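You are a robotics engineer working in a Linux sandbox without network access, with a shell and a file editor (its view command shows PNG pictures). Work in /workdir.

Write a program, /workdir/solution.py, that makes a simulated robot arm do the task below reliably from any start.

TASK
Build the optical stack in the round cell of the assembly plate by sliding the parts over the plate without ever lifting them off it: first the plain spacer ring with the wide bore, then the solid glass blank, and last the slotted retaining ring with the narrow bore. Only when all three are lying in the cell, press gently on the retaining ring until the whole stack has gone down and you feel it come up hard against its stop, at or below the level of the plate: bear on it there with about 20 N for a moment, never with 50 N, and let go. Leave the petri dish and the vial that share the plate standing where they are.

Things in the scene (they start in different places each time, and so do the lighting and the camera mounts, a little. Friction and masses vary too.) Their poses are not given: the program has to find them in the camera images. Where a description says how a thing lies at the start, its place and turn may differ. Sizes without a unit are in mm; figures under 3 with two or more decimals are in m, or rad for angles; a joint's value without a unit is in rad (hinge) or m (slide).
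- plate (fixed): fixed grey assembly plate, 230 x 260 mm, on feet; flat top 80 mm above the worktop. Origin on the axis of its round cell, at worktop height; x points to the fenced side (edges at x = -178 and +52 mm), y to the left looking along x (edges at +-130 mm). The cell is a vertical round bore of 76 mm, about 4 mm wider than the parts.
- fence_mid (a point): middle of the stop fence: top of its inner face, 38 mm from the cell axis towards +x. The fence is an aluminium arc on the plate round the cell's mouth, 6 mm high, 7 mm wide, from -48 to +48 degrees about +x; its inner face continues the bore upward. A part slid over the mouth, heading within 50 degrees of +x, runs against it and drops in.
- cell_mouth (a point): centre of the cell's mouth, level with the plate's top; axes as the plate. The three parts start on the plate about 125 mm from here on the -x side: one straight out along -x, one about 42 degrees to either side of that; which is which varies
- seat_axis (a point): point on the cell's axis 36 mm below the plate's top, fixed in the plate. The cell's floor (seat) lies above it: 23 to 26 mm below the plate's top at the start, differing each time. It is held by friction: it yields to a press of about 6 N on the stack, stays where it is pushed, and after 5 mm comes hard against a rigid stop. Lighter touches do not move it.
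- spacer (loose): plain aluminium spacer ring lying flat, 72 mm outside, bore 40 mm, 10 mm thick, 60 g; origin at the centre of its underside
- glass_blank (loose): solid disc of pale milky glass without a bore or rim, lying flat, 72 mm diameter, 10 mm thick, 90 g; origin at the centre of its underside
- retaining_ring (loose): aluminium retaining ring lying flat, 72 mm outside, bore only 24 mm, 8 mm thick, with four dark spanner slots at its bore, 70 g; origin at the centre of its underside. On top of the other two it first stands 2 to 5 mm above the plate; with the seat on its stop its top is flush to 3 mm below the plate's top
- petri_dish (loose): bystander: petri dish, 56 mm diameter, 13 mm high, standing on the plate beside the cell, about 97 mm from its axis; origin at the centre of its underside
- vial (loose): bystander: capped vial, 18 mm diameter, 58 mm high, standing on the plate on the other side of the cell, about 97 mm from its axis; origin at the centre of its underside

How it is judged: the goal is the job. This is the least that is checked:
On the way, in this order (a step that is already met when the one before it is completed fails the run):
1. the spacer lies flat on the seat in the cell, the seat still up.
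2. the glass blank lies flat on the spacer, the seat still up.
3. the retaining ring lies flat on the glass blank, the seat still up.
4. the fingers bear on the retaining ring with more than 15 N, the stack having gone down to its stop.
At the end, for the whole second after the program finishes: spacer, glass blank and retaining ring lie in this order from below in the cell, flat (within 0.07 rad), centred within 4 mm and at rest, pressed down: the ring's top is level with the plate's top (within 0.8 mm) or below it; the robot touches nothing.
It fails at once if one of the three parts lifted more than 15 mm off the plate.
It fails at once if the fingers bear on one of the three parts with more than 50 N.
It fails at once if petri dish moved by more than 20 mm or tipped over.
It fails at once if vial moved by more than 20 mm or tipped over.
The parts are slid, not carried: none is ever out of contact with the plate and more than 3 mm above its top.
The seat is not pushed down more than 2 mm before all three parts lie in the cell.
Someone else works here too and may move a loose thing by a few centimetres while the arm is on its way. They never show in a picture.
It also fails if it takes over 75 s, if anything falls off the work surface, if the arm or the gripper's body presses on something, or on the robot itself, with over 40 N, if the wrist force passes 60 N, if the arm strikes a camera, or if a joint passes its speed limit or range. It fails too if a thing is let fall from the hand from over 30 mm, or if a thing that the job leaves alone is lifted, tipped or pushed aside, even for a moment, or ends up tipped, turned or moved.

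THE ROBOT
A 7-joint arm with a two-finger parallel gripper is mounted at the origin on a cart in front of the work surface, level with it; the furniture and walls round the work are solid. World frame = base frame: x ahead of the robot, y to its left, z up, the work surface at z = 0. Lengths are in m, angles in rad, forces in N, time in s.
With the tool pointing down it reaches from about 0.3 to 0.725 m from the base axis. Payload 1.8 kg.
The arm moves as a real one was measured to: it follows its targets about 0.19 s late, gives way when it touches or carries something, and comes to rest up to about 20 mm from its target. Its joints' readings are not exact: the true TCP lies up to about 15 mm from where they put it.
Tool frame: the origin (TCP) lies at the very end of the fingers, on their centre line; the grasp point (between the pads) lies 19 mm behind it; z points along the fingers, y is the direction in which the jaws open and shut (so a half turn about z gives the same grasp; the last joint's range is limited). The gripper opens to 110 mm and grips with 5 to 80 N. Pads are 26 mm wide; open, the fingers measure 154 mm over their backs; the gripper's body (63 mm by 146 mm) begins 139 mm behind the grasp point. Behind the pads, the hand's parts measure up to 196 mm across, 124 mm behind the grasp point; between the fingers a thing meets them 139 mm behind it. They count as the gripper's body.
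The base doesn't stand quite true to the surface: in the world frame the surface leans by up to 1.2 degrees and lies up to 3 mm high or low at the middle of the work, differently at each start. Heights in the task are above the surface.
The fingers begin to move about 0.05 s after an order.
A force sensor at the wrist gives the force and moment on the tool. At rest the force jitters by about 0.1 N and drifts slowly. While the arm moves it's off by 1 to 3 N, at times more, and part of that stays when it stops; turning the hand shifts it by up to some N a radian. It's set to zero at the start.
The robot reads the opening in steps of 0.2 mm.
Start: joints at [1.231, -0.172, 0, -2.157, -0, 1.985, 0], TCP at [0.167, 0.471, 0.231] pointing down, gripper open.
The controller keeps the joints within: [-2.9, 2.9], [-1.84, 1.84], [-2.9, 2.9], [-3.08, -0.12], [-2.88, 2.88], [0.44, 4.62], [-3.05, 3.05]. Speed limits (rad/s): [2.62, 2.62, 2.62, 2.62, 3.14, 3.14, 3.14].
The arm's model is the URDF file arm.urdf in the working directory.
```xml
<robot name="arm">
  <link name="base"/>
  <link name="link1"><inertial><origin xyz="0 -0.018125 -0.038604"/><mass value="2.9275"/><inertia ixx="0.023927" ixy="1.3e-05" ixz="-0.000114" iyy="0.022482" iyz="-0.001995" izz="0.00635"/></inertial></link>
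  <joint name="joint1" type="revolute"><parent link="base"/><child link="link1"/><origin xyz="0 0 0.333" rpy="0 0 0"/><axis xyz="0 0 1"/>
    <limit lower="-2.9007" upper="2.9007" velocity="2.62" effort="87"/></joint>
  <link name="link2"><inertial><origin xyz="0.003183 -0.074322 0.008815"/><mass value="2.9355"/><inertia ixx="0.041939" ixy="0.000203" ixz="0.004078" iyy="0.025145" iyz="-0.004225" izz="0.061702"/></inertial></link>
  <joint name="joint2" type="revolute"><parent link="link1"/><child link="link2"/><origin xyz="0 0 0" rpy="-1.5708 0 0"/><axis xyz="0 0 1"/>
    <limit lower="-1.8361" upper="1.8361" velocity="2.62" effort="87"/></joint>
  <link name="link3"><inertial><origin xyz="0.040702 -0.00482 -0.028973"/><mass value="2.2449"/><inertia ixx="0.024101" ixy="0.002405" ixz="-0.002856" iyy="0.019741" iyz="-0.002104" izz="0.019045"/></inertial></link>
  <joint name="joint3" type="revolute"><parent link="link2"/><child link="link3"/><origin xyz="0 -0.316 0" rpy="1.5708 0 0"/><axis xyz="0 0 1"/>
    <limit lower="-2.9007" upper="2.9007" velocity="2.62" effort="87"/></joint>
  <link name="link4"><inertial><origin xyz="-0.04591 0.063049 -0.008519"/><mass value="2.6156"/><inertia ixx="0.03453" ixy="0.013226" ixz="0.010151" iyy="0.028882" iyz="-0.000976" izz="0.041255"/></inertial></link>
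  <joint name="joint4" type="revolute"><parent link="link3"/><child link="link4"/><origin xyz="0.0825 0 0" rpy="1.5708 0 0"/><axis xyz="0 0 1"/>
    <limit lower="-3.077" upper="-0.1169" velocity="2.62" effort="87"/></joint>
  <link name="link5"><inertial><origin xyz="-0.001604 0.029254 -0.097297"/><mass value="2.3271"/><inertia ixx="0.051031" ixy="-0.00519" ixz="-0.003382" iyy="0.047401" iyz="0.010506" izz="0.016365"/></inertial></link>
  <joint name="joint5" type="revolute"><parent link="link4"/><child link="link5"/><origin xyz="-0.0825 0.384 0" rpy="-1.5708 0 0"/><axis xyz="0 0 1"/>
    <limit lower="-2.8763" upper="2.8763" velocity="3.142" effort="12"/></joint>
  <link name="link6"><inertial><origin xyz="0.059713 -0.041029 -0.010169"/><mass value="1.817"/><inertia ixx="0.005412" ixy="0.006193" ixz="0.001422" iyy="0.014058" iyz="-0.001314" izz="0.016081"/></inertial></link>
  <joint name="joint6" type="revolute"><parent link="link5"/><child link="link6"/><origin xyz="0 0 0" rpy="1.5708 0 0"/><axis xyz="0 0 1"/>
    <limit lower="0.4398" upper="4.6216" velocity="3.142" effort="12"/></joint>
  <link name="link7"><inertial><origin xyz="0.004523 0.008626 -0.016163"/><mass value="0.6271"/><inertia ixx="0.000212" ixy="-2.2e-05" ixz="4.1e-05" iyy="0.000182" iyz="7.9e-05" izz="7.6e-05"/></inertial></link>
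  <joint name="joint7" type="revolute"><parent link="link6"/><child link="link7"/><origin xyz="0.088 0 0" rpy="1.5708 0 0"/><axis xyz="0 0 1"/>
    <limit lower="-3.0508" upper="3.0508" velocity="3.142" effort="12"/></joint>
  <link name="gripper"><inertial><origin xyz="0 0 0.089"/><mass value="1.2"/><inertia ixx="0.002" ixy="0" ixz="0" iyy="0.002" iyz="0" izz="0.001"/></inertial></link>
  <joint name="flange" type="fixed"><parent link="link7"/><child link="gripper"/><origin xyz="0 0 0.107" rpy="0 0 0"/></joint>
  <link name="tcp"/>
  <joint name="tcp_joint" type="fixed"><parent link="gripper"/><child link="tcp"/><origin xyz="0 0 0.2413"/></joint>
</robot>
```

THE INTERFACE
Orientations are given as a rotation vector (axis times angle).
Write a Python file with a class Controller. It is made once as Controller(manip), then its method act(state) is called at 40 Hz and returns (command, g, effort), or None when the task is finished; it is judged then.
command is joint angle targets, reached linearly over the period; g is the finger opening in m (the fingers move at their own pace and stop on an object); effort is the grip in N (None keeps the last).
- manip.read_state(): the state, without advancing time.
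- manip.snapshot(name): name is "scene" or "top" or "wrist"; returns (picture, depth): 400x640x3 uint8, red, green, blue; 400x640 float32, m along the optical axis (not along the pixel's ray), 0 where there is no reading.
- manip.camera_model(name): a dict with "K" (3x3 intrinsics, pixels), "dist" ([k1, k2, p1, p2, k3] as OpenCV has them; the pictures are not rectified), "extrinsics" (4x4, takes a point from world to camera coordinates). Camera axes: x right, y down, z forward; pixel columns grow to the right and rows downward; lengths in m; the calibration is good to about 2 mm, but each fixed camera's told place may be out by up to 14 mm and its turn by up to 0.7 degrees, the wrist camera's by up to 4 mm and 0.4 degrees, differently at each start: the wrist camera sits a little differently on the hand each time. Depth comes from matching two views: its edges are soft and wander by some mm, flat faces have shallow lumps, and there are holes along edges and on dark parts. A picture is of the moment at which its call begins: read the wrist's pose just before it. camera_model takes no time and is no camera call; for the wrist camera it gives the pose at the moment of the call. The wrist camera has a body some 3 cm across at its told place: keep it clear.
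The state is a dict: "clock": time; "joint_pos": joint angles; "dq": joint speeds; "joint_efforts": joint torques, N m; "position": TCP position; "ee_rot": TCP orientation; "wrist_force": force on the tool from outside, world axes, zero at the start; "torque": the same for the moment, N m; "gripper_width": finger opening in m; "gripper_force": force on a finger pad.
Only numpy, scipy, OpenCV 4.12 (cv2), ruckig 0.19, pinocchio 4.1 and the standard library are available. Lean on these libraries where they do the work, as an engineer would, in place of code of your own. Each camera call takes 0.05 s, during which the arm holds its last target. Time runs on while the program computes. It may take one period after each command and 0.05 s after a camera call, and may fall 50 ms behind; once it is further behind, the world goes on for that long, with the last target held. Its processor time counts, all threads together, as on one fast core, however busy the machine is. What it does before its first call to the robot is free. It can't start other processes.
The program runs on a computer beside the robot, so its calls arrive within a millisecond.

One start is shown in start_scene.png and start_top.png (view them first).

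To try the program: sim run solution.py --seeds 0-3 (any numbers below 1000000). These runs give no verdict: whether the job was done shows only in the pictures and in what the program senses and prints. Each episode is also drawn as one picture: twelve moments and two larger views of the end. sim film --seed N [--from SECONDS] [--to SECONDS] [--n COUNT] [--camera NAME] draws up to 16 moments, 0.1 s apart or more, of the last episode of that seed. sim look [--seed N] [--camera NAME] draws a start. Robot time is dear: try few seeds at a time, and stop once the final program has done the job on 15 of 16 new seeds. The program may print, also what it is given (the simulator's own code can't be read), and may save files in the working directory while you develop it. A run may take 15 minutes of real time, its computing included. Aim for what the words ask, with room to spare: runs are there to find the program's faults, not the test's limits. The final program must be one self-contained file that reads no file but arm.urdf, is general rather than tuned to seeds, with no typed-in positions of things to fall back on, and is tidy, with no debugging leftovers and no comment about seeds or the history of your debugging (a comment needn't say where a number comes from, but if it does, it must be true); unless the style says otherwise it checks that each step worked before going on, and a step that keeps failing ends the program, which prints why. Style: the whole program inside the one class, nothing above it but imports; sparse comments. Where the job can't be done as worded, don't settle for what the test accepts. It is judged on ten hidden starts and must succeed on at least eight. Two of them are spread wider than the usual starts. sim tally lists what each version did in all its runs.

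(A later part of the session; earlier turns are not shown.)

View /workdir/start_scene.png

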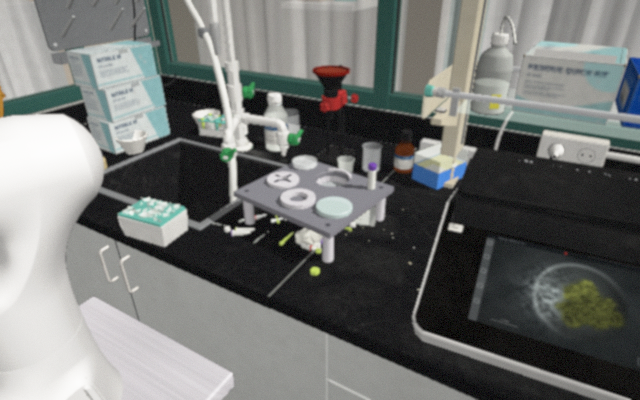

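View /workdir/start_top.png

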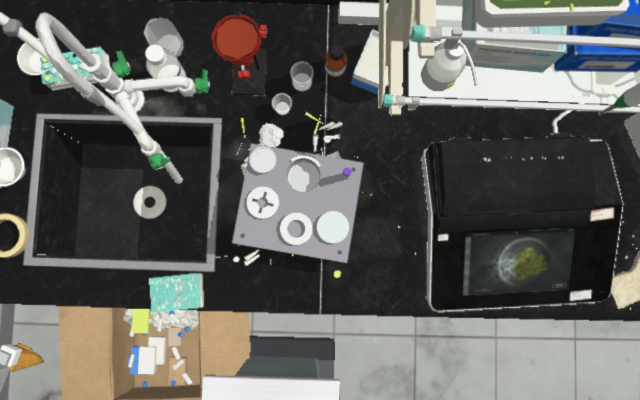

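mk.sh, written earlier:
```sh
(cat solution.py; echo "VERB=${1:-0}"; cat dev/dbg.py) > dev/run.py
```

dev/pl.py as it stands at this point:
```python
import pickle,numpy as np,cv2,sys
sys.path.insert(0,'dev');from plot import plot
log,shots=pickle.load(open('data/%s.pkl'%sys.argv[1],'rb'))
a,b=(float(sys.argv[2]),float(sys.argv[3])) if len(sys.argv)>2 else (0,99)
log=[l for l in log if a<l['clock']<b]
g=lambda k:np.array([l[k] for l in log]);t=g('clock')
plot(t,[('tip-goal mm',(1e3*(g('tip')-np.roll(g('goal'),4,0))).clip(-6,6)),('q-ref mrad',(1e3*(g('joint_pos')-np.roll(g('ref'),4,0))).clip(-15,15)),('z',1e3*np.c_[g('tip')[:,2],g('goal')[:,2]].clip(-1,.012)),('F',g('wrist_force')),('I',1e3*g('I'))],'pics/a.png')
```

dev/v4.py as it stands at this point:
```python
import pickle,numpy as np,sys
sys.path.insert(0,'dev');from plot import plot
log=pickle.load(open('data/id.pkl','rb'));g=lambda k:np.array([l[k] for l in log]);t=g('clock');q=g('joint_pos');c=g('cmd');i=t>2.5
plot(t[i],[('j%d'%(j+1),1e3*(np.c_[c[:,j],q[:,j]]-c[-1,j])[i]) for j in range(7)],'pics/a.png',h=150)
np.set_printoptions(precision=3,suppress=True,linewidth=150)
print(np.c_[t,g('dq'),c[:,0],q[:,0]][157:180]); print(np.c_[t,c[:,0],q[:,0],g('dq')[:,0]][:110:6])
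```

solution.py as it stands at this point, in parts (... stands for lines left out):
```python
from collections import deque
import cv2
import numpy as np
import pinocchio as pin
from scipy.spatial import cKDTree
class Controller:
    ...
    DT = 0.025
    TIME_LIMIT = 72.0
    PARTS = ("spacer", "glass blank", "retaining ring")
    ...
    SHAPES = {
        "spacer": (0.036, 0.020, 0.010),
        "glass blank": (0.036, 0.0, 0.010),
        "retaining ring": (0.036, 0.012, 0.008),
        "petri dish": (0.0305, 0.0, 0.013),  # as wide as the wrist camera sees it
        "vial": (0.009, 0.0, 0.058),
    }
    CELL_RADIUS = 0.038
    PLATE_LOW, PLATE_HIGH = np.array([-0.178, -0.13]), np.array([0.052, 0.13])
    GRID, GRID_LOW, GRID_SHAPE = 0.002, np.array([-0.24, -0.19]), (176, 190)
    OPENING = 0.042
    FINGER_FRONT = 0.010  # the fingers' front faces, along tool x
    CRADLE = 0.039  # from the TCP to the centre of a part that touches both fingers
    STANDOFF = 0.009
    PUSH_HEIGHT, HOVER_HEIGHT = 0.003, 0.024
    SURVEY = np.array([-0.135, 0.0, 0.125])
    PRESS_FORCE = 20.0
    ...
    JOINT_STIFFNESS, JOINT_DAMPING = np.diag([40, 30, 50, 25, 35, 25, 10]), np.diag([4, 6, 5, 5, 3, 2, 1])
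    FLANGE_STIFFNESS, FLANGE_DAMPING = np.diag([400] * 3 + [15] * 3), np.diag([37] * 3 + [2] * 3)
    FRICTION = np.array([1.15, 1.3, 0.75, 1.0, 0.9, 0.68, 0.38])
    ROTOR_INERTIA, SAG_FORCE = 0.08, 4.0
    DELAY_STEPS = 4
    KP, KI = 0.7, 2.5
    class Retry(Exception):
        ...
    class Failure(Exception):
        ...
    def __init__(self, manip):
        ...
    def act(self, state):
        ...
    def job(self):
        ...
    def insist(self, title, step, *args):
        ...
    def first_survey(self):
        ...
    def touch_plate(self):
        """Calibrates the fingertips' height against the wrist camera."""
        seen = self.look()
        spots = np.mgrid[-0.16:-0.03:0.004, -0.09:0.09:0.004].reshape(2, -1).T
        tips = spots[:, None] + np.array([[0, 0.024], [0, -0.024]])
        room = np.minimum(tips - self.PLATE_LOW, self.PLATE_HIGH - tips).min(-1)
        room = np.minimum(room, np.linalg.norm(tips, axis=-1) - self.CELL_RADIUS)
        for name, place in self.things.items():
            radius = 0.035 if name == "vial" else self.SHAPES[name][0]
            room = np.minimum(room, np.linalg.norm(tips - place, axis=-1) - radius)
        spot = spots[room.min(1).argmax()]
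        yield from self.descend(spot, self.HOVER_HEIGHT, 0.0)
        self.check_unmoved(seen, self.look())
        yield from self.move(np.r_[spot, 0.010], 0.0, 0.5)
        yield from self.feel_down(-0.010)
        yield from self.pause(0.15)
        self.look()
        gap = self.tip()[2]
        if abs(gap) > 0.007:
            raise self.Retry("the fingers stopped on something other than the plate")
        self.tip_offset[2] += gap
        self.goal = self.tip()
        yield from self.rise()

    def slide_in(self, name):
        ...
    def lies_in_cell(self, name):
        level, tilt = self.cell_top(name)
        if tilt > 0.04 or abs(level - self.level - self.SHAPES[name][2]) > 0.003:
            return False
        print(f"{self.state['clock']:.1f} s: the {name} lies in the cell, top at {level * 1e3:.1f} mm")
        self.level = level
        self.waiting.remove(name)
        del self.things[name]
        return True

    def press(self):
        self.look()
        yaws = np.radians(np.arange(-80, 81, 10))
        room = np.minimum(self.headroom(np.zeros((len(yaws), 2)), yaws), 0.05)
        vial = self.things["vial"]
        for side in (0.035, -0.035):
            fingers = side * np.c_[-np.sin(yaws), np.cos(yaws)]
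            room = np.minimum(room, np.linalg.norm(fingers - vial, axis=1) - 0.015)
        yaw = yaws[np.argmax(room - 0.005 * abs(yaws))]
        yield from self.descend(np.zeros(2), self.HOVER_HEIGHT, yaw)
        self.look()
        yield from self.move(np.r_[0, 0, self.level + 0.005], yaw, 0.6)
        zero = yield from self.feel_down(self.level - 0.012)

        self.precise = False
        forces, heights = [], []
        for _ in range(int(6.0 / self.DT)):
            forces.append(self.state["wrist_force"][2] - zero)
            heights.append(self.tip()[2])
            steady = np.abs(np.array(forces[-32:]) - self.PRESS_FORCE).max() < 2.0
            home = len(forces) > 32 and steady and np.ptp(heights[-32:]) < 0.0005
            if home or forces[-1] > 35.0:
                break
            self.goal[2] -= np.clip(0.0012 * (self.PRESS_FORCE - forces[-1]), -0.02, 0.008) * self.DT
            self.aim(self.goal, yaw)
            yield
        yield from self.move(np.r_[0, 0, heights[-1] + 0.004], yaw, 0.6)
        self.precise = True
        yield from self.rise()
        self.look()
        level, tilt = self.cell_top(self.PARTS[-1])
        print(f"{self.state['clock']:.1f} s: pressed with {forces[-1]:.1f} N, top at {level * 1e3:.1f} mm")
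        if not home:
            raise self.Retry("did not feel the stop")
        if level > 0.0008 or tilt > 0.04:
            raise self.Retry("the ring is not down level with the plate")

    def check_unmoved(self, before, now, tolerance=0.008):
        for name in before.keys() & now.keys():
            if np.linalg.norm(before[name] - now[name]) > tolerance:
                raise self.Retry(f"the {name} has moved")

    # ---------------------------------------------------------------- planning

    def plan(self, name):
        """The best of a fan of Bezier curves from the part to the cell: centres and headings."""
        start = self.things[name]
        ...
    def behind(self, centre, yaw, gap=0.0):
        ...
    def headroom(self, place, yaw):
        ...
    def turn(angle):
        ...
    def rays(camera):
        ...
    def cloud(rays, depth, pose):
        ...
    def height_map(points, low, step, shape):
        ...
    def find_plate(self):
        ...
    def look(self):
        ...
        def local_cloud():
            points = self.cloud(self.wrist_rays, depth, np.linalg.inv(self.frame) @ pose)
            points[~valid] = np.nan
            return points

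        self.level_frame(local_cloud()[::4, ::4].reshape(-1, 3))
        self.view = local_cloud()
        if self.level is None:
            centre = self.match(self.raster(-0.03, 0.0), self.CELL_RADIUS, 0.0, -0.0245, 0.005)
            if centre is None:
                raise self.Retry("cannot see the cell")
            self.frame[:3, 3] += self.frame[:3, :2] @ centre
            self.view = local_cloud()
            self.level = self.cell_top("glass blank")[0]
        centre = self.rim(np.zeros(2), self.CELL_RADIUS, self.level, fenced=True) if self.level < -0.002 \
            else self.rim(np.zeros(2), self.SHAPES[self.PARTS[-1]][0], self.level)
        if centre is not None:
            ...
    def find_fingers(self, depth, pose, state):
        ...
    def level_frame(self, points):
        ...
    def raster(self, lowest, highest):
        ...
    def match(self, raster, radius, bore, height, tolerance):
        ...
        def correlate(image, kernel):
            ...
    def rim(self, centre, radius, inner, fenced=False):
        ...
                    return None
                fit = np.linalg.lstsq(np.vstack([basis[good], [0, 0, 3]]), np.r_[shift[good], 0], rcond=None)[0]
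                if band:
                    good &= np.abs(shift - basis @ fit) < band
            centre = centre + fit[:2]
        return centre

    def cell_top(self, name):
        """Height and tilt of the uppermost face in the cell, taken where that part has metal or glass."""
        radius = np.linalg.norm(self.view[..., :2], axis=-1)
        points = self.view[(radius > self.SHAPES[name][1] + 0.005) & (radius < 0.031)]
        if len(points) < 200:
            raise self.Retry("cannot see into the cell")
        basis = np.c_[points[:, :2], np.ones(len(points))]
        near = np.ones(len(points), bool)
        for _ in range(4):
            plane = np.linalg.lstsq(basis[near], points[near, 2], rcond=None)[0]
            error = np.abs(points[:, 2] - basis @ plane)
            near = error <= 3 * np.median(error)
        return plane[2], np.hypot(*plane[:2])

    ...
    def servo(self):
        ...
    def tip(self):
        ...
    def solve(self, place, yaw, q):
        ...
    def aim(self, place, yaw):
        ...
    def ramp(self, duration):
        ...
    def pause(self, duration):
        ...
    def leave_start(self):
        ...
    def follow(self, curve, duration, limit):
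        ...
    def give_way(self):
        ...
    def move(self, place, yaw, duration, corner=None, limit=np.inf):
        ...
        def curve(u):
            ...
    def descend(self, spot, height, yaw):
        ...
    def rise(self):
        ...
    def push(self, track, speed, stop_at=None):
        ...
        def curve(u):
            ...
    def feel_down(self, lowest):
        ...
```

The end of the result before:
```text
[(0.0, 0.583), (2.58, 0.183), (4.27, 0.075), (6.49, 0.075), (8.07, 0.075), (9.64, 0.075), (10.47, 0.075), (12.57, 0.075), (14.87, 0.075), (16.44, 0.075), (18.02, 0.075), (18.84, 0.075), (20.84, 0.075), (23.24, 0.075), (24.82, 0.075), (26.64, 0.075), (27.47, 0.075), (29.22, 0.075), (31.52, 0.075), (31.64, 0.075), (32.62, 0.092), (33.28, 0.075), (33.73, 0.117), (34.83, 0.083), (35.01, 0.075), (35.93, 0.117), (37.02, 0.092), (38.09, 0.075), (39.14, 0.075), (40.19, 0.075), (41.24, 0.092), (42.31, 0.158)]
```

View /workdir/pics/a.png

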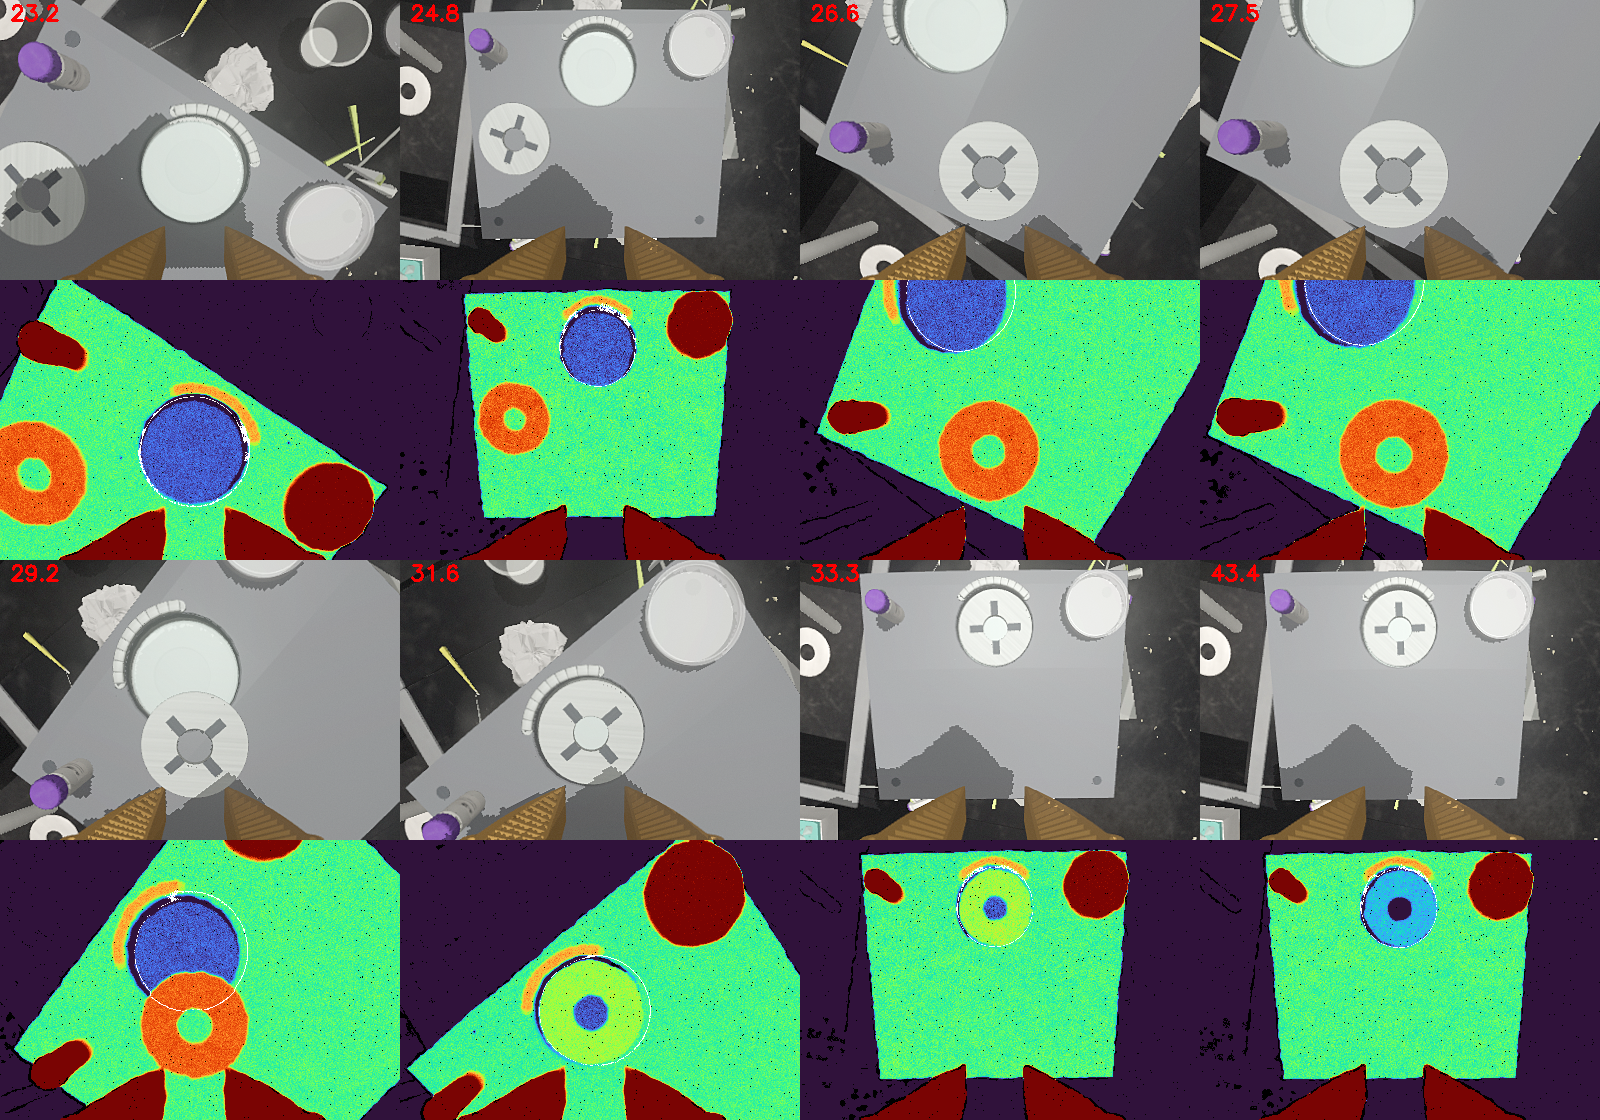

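```bash
cd /workdir; python3 - <<'E'
s=open('solution.py').read()
def rep(a,b,n=1):
    global s
    assert s.count(a)>=1,a
    s=s.replace(a,b)
a=s.index("    def rim(");b=s.index("    def cell_top")
s=s[:a]+'''    def rim(self, centre, radius, inner, outer=0.0, fenced=False):
        """Refines a circle's centre from where the height steps from `inner` to `outer`."""
        to_camera = self.camera["extrinsics"] @ self.frame
        eye = np.linalg.inv(to_camera)[:2, 3]
        angle = np.linspace(-np.pi, np.pi, 120, endpoint=False)
        normal = np.c_[np.cos(angle), np.sin(angle)]
        basis = np.c_[normal, np.ones(len(angle))]
        outer = np.where(fenced & (np.abs(angle) < np.radians(48)), 0.006, outer)
        heights = np.ascontiguousarray(self.view[..., 2])
        for span, needed in ((0.009, 0.2), (0.005, 0.25), (0.004, 0.35)):
            edge = centre + radius * normal
            # A wall in view is crossed at half height; a hidden one at its upper edge.
            in_view = ((eye - edge) * normal).sum(1) * (inner - outer) > 0
            z = np.where(in_view, (inner + outer) / 2, np.maximum(inner, outer))
            offsets = np.linspace(-span, span, 25)
            xy = edge[:, None] + offsets[:, None] * normal[:, None]
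            samples = np.dstack([xy, np.repeat(z[:, None], len(offsets), 1)]).reshape(-1, 3)
            pixels = cv2.projectPoints(samples @ to_camera[:3, :3].T + to_camera[:3, 3], np.zeros(3), np.zeros(3),
                                       self.camera["K"], self.camera["dist"])[0].reshape(len(angle), -1, 2)
            profile = cv2.remap(heights, pixels.astype(np.float32), None, cv2.INTER_NEAREST, borderValue=np.nan)
            share = (profile - outer[:, None]) / (inner - outer)[:, None]
            holes = np.isnan(share).sum(1)
            good = (holes <= 3) & (share[:, :3].mean(1) > 0.6) & (np.abs(share[:, -3:].mean(1)) < 0.4)
            shift = ((share > 0.5).sum(1) + holes / 2 - len(offsets) / 2) * (offsets[1] - offsets[0])
            for band in (0.003, 0.0015, np.inf):
                if good.mean() < needed:
                    return None
                fit = np.linalg.lstsq(np.vstack([basis[good], [0, 0, 4]]), np.r_[shift[good], 0], rcond=None)[0]
                good &= np.abs(shift - basis @ fit) < band
            centre = centre + fit[:2]
        return centre

'''+s[b:]
rep('''            self.level = self.cell_top("glass blank")[0]
        centre = self.rim(np.zeros(2), self.CELL_RADIUS, self.level, fenced=True) if self.level < -0.002 \\
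            else self.rim(np.zeros(2), self.SHAPES[self.PARTS[-1]][0], self.level)
''','''            self.level = self.cell_top()[0]
        if self.waiting:
            centre = self.rim(np.zeros(2), self.CELL_RADIUS, self.level, fenced=True)
        else:
            _, bore, height = self.SHAPES["retaining ring"]
            centre = self.rim(np.zeros(2), bore, self.level - height, self.level)
''')
rep('''    def cell_top(self, name):
        """Height and tilt of the uppermost face in the cell, taken where that part has metal or glass."""''','''    def cell_top(self):
        """Height and tilt of the uppermost face in the cell, on a circle outside the rings' bores."""''')
rep("(radius > self.SHAPES[name][1] + 0.005) & (radius < 0.031)","(radius > 0.024) & (radius < 0.032)")
rep("self.cell_top(name)","self.cell_top()")
rep("level, tilt = self.cell_top(self.PARTS[-1])","self.level, tilt = self.cell_top()")
rep('''N, top at {level * 1e3:.1f} mm")
        if not home''','''N, top at {self.level * 1e3:.1f} mm")
        if not home''')
rep("if level > 0.0008 or","if self.level > 0.0008 or")
rep("int(6.0 / self.DT)","int(8.0 / self.DT)")
rep("np.clip(0.0012 * (self.PRESS_FORCE - forces[-1]), -0.02, 0.008)","np.clip(0.0025 * (self.PRESS_FORCE - forces[-1]), -0.02, 0.011)")
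rep('''        yield from self.feel_down(-0.010)
        yield from self.pause(0.15)
''','''        zero = yield from self.feel_down(-0.012)
        yield from self.pause(0.15)
        if self.state["wrist_force"][2] - zero < 2.0:
            raise self.Retry("the touch did not last")
''')
rep('''    def check_unmoved(self, before, now, tolerance=0.008):
        for name in before.keys() & now.keys():
            if np.linalg.norm(before[name] - now[name]) > tolerance:
                raise self.Retry(f"the {name} has moved")
''','''    def check_unmoved(self, seen, now, tolerance=0.011):
        for name in seen.keys() & now.keys():
            if np.linalg.norm(seen[name] - now[name]) > tolerance:
                raise self.Retry(f"the {name} has moved")
        seen.update(now)
''')
open('solution.py','w').write(s)
E
cat > dev/replay.py <<'E'
import sys,pickle,numpy as np,time
sys.path.insert(0,'.');from solution import Controller
np.set_printoptions(precision=1,suppress=True,linewidth=200)
log,shots=pickle.load(open('data/%s.pkl'%sys.argv[1],'rb'))
class M:
    def read_state(s): return s.sh['st']
    def camera_model(s,n): return s.sh['cm']
    def snapshot(s,n): return s.sh['im'],s.sh['dep']
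m=M();m.sh=shots[0];c=Controller(m);c.find_plate();c.wrist_rays=c.rays(shots[1]['cm'])
for k,sh in enumerate(shots[1:]):
    m.sh=sh
    if k and 'level' in sh: c.level=sh['level'];c.waiting=sh['waiting']
    o=c.frame[:3,3].copy();r=c.look();print(k+1,'%.1f'%sh['st']['clock'],(c.frame[:3,3]-o)*1e3,np.array(c.cell_top())*1e3 if (np.linalg.norm(c.view[...,:2],axis=-1)<.032).sum()>1500 else '',' '.join('%s%s'%(k[:3],1e3*v) for k,v in r.items()))
E
python3 dev/replay.py r0
```

```text
1 2.6 [ 10.2 -27.4   2.1] [-26.1   1.9] spa[-127.2   -7.8] gla[-93.8 -79.7] ret[-70.7  83.7] pet[ 18.9 -97.8] via[11.7 95.3]
2 2.6 [ 0.1  0.1 -0. ] [-26.    3.5] spa[-127.5   -7.9] gla[-94.  -79.9] ret[-70.7  83.9] pet[ 18.5 -97.7] via[11.9 95.1]
3 4.3 [0.4 2.7 0.6] [-26.    1.7] spa[-127.3   -7.6] gla[-93.8 -79.5] ret[-71.   84.4]
4 6.5 [-0.1  1.  -0.1] [-26.    3.2] spa[-127.5   -7.9] gla[-93.8 -79.8] ret[-71.3  84.2]
5 8.1 [-0.7 -4.5 -1. ] [-25.9   0.3] spa[-126.7   -7.3] gla[-93.8 -79.4] ret[-70.4  84.7] pet[ 19.  -97.8] via[11.9 95.1]
6 9.6 [-0.5  2.2 -0.3] [-26.    2.2] spa[-127.    -7.8] gla[-93.5 -79.6] ret[-70.7  84.4]
7 10.5 [0. 0. 0.] [-25.8   6.8] spa[-126.7   -7.2] gla[-93.3 -79. ] ret[-70.7  85.1]
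8 12.6 [0.4 0.7 0.3] [-15.7 613.4] spa[-47.6  -0.6] gla[-93.4 -79.7] ret[-70.5  84.5] pet[ 19.4 -97.5] via[12.3 94.6]
9 14.9 [0.5 0.  0. ] [-15.9   1.3] pet[ 18.8 -97.5] via[12.5 94.5]
10 16.4 [-0.4 -3.2  0. ] [-16.    4.2] gla[-93.7 -79. ] ret[-70.3  85.4] pet[ 19.3 -97.7] via[11.9 95.2]
11 18.0 [-1.2 -0.1 -2.2] [-16.    1.7] gla[-93.7 -79.6] pet[ 18.9 -97.4]
12 18.8 [-0.2  0.5  0.1] [-16.    3.7] gla[-93.6 -79.7] pet[ 19.3 -97.4]
13 20.8 [0.5 0.5 1.2] [ -9.2 427.7] gla[-40.8 -29.7] ret[-70.9  84.5] pet[ 19.2 -97.5]
14 23.2 [0.  0.  0.5] [-5.9  1. ] ret[-70.5  84.8] pet[ 19.2 -97.4] via[12.8 95.1]
15 24.8 [ 1.2 -0.8  0.4] [-6.   3.1] ret[-70.3  85.2] pet[ 19.  -97.4] via[11.3 94.9]
16 26.6 [3.  5.3 1.8] [-6.   1.6] ret[-70.8  83.7] via[11.2 95.1]
17 27.5 [-0.   0.2 -0. ] [-5.9  4.3] ret[-70.7  84. ] via[11.1 95.5]
18 29.2 [-0.7 -0.9 -0.8] [ -2.  239.6] ret[-36.9  30.2] via[11.3 94. ]
19 31.6 [-0.  -0.  -0.3] [1.8 0.9] pet[ 17.6 -97.9] via[11.3 94. ]
20 33.3 [-3.3 -5.4 -0.5] [1.9 3.1] pet[ 20.  -96.4] via[12.5 95.8]
21 35.0 [-0.5  0.8  0.1] [1.9 2.2] pet[ 20.  -96.7] via[14.4 96.1]
22 43.4 [-0.  -0.  -0.1] [-2.9  2.1] pet[ 20.4 -97.6] via[12.8 94.6]
```

```bash
cd /workdir; sh dev/mk.sh 0; sim run dev/run.py --seeds 0,3,8,11
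```

```text
seed 0: ran (43.66 s, 0.68 s of it while the program computed)
  peaks (forces smoothed over 0.04 s; joint_speed as a share of its limit): {'wrist_N': 20.36, 'joint_speed': 0.67}
  printed:
      plan spacer [-87.1 -88.8] yaw [55.6 35.2] {'gla': 50, 'ret': 19, 'pet': 32, 'via': 37} head 41
       cradle [39.5  0.3]
    15.3 s: the spacer lies in the cell, top at -15.2 mm
      plan glass blank [-86.7  89.7] yaw [-56.2 -35.4] {'ret': 11, 'pet': 21, 'via': 53} head 39
       cradle [39.  -0.3]
    23.8 s: the glass blank lies in the cell, top at -5.3 mm
      plan retaining ring [-126.8    7.2] yaw [-2.4 -4.2] {'pet': 33, 'via': 53} head 46
       cradle [39.6  0.3]
    32.2 s: the retaining ring lies in the cell, top at 2.7 mm
    42.2 s: pressed with 19.7 N, top at -1.8 mm
    Done: the stack is built and pressed against its stop.
      offset [ 0.1  1.9 -0.5] cell [ 653.5 -163.7   86.5] seat -25.0
      file r2
seed 3: ran (42.76 s, 0.63 s of it while the program computed)
  peaks (forces smoothed over 0.04 s; joint_speed as a share of its limit): {'wrist_N': 19.9, 'joint_speed': 0.66}
  printed:
      plan spacer [-88.  87.] yaw [-54.3 -34.7] {'gla': 16, 'ret': 15, 'pet': 19, 'via': 49} head inf
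       cradle [39.8  0.1]
    15.1 s: the spacer lies in the cell, top at -15.3 mm
      plan glass blank [-64.5 -62.7] yaw [53.5 34.5] {'ret': 11, 'pet': 32, 'via': 33} head inf
       cradle [38.9  0.4]
    22.8 s: the glass blank lies in the cell, top at -5.3 mm
      plan retaining ring [-123.9   -4.4] yaw [3.1 1. ] {'pet': 33, 'via': 49} head inf
       cradle [39.8  0.2]
    31.1 s: the retaining ring lies in the cell, top at 2.5 mm
    41.2 s: pressed with 19.7 N, top at -2.0 mm
    Done: the stack is built and pressed against its stop.
      offset [ 2.5  1.  -1.4] cell [546.2 -90.7  82.4] seat -25.2
      file r1
seed 8: ran (43.19 s, 0.87 s of it while the program computed)
  peaks (forces smoothed over 0.04 s; joint_speed as a share of its limit): {'wrist_N': 19.75, 'joint_speed': 0.68}
  printed:
      plan spacer [-61.4  62.8] yaw [-55.7 -35.2] {'gla': 23, 'ret': 55, 'pet': 34, 'via': 34} head inf
       cradle [39.7 -0.5]
    14.6 s: the spacer lies in the cell, top at -14.4 mm
      plan glass blank [-133.3    0.3] yaw [-0.2 -0.1] {'ret': 15, 'pet': 34, 'via': 51} head inf
       cradle [38.7 -0. ]
    23.3 s: the glass blank lies in the cell, top at -4.6 mm
      plan retaining ring [-96.7 -86.4] yaw [50.  33.3] {'pet': 24, 'via': 51} head inf
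       cradle [39.4 -0.2]
    31.8 s: the retaining ring lies in the cell, top at 3.4 mm
    41.7 s: pressed with 19.5 N, top at -1.4 mm
    Done: the stack is built and pressed against its stop.
      offset [ 1.3 -0.4 -0.5] cell [566.8 -78.3  83.8] seat -24.4
      file r4
seed 11: ran (43.11 s, 0.66 s of it while the program computed)
  peaks (forces smoothed over 0.04 s; joint_speed as a share of its limit): {'wrist_N': 19.7, 'joint_speed': 0.65}
  printed:
      plan spacer [-121.2    6.4] yaw [-2.1 -4. ] {'gla': 15, 'ret': 11, 'pet': 33, 'via': 52} head inf
       cradle [39.7 -0.1]
    14.9 s: the spacer lies in the cell, top at -13.4 mm
      plan glass blank [-92.3 -82.1] yaw [49.8 33.2] {'ret': 40, 'pet': 23, 'via': 52} head inf
       cradle [38.7 -0.1]
    23.3 s: the glass blank lies in the cell, top at -3.6 mm
      plan retaining ring [-71.4  87.8] yaw [-63.4 -37.8] {'pet': 33, 'via': 37} head inf
       cradle [39.7 -0.3]
    31.7 s: the retaining ring lies in the cell, top at 4.3 mm
    41.6 s: pressed with 19.6 N, top at -0.3 mm
    Done: the stack is built and pressed against its stop.
      offset [-0.8  2.2  1.9] cell [ 563.4 -176.4   80.2] seat -23.4
      file r3
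seed 0 drawn, picture: /workdir/pics/film_9_0.png
seed 3 drawn, picture: /workdir/pics/film_9_3.png
seed 8 drawn, picture: /workdir/pics/film_9_8.png
seed 11 drawn, picture: /workdir/pics/film_9_11.png
4 run
```

```bash
cd /workdir; sim film --seed 0 --from 13.4 --to 14.9 --n 16 --camera wrist; cat > dev/pt.py <<'E'
import sys,numpy as np,cv2
sys.path.insert(0,'.');from solution import Controller as C
from scipy.spatial import cKDTree
np.set_printoptions(precision=0,suppress=True,linewidth=200)
c=C.__new__(C);c.furniture=cKDTree(np.array([[5.,5]]));rg=np.random.default_rng(0)
res=[];tiles=[]
for it in range(500):
    ang=np.radians(rg.permutation([-42,0,42])+rg.uniform(-4,4,3));r=rg.uniform(.118,.133,3)
    T={n:-r[i]*np.array([np.cos(ang[i]),np.sin(ang[i])]) for i,n in enumerate(C.PARTS)}
    s=rg.choice([-1,1]);T['petri dish']=np.array([rg.uniform(.008,.02),s*.097]);T['vial']=np.array([rg.uniform(.008,.02),-s*.096])
    for _ in range(200):
        n=rg.choice(list(T));a=rg.uniform(0,6.28);p=T[n]+rg.uniform(.02,.045)*np.array([np.cos(a),np.sin(a)]);R=C.SHAPES[n][0]
        if all(np.linalg.norm(p-v)>R+C.SHAPES[k][0]+.003 for k,v in T.items() if k!=n) and min(*(p-C.PLATE_LOW),*(C.PLATE_HIGH-p))>R*.7 and np.linalg.norm(p)>.04+R: T[n]=p;break
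    c.things=dict(T)
    for name in C.PARTS:
        try: P,y=c.plan(name)
        except C.Retry: res.append((-99,-99,-99));print('none',name,{k:v*1e3 for k,v in c.things.items()});break
        g={k:np.linalg.norm(P-v,axis=1).min()-.036-C.SHAPES[k][0] for k,v in c.things.items() if k!=name}
        h=c.behind(P[0],y[0],c.STANDOFF);ac=np.array([-np.sin(y[0]),np.cos(y[0])])
        fg=min(np.linalg.norm(h+sd*ac-v)-C.SHAPES[k][0]-.011 for k,v in c.things.items() if k!=name for sd in(.025,-.025))
        gp=min([v for k,v in g.items() if k in C.PARTS]+[1]);gb=min(g['vial'],g['petri dish']);res.append((gp*1e3,gb*1e3,fg*1e3))
        if (gp<-.004 or gb<.005 or fg<0):
            im=np.full((300,300,3),255,np.uint8);px=lambda p:(int(150-p[1]*1e3),int(70-p[0]*1e3));cv2.rectangle(im,px(C.PLATE_LOW),px(C.PLATE_HIGH),(0,0,0));cv2.circle(im,px((0,0)),38,(0,0,0))
            for q in P[::5]: cv2.circle(im,px(q),36,(255,190,190))
            for k,v in c.things.items(): cv2.circle(im,px(v),int(C.SHAPES[k][0]*1e3),(0,0,255) if k not in C.PARTS else (0,140,0),2)
            for q,yy in zip(P[::4],y[::4]):
                for sd in(.024,-.024): cv2.circle(im,px(c.behind(q,yy)+sd*np.array([-np.sin(yy),np.cos(yy)])),4,(0,120,255),-1)
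            cv2.putText(im,'%.0f %.0f %.0f'%res[-1],(5,290),0,.6,(0,0,0));tiles.append((min(res[-1]),im))
        del c.things[name]
res=np.array(res);print(np.percentile(res,[0,.5,1,2,5,10],axis=0),len(tiles))
tiles=[t[1] for t in sorted(tiles,key=lambda t:t[0])][::max(1,len(tiles)//15)][:15];tiles+=[tiles[0]*0]*(15-len(tiles))
cv2.imwrite('pics/a.png',np.vstack([np.hstack(tiles[i:i+5]) for i in(0,5,10)]))
E
python3 dev/pt.py; ls -t pics | head -3
```

View /workdir/pics/a.png

```text
picture: /workdir/pics/part_0_0.png
[[-17.   3.   8.]
 [ -9.   5.  12.]
 [ -5.   6.  15.]
 [ -2.   7.  23.]
 [  4.   9.  30.]
 [  5.  12.  37.]] 25
a.png
part_0_0.png
film_9_11.png
```

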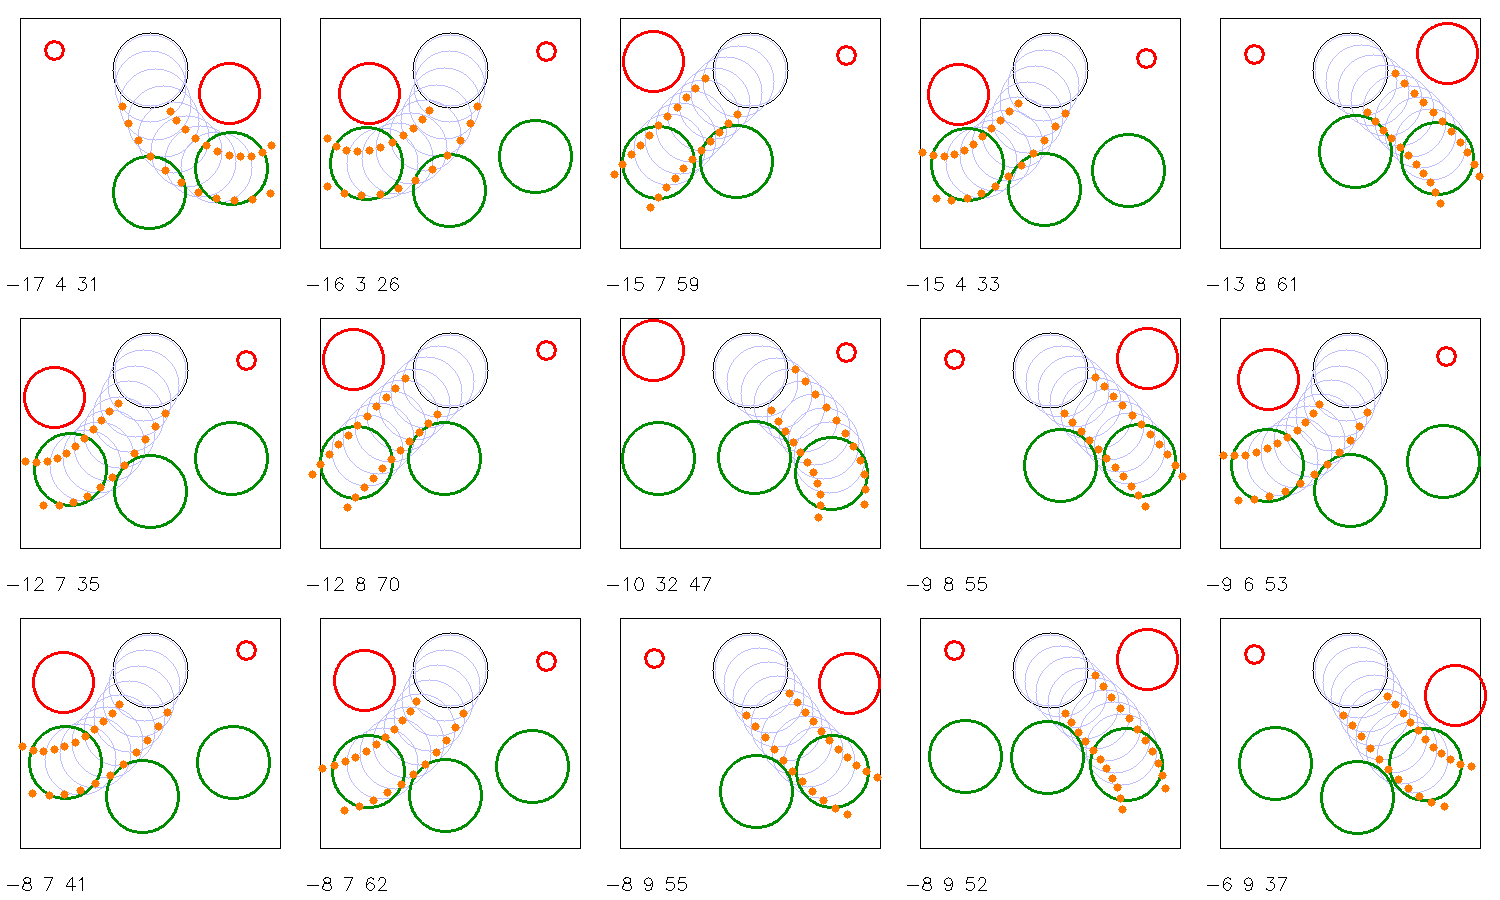

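View /workdir/pics/part_0_0.png

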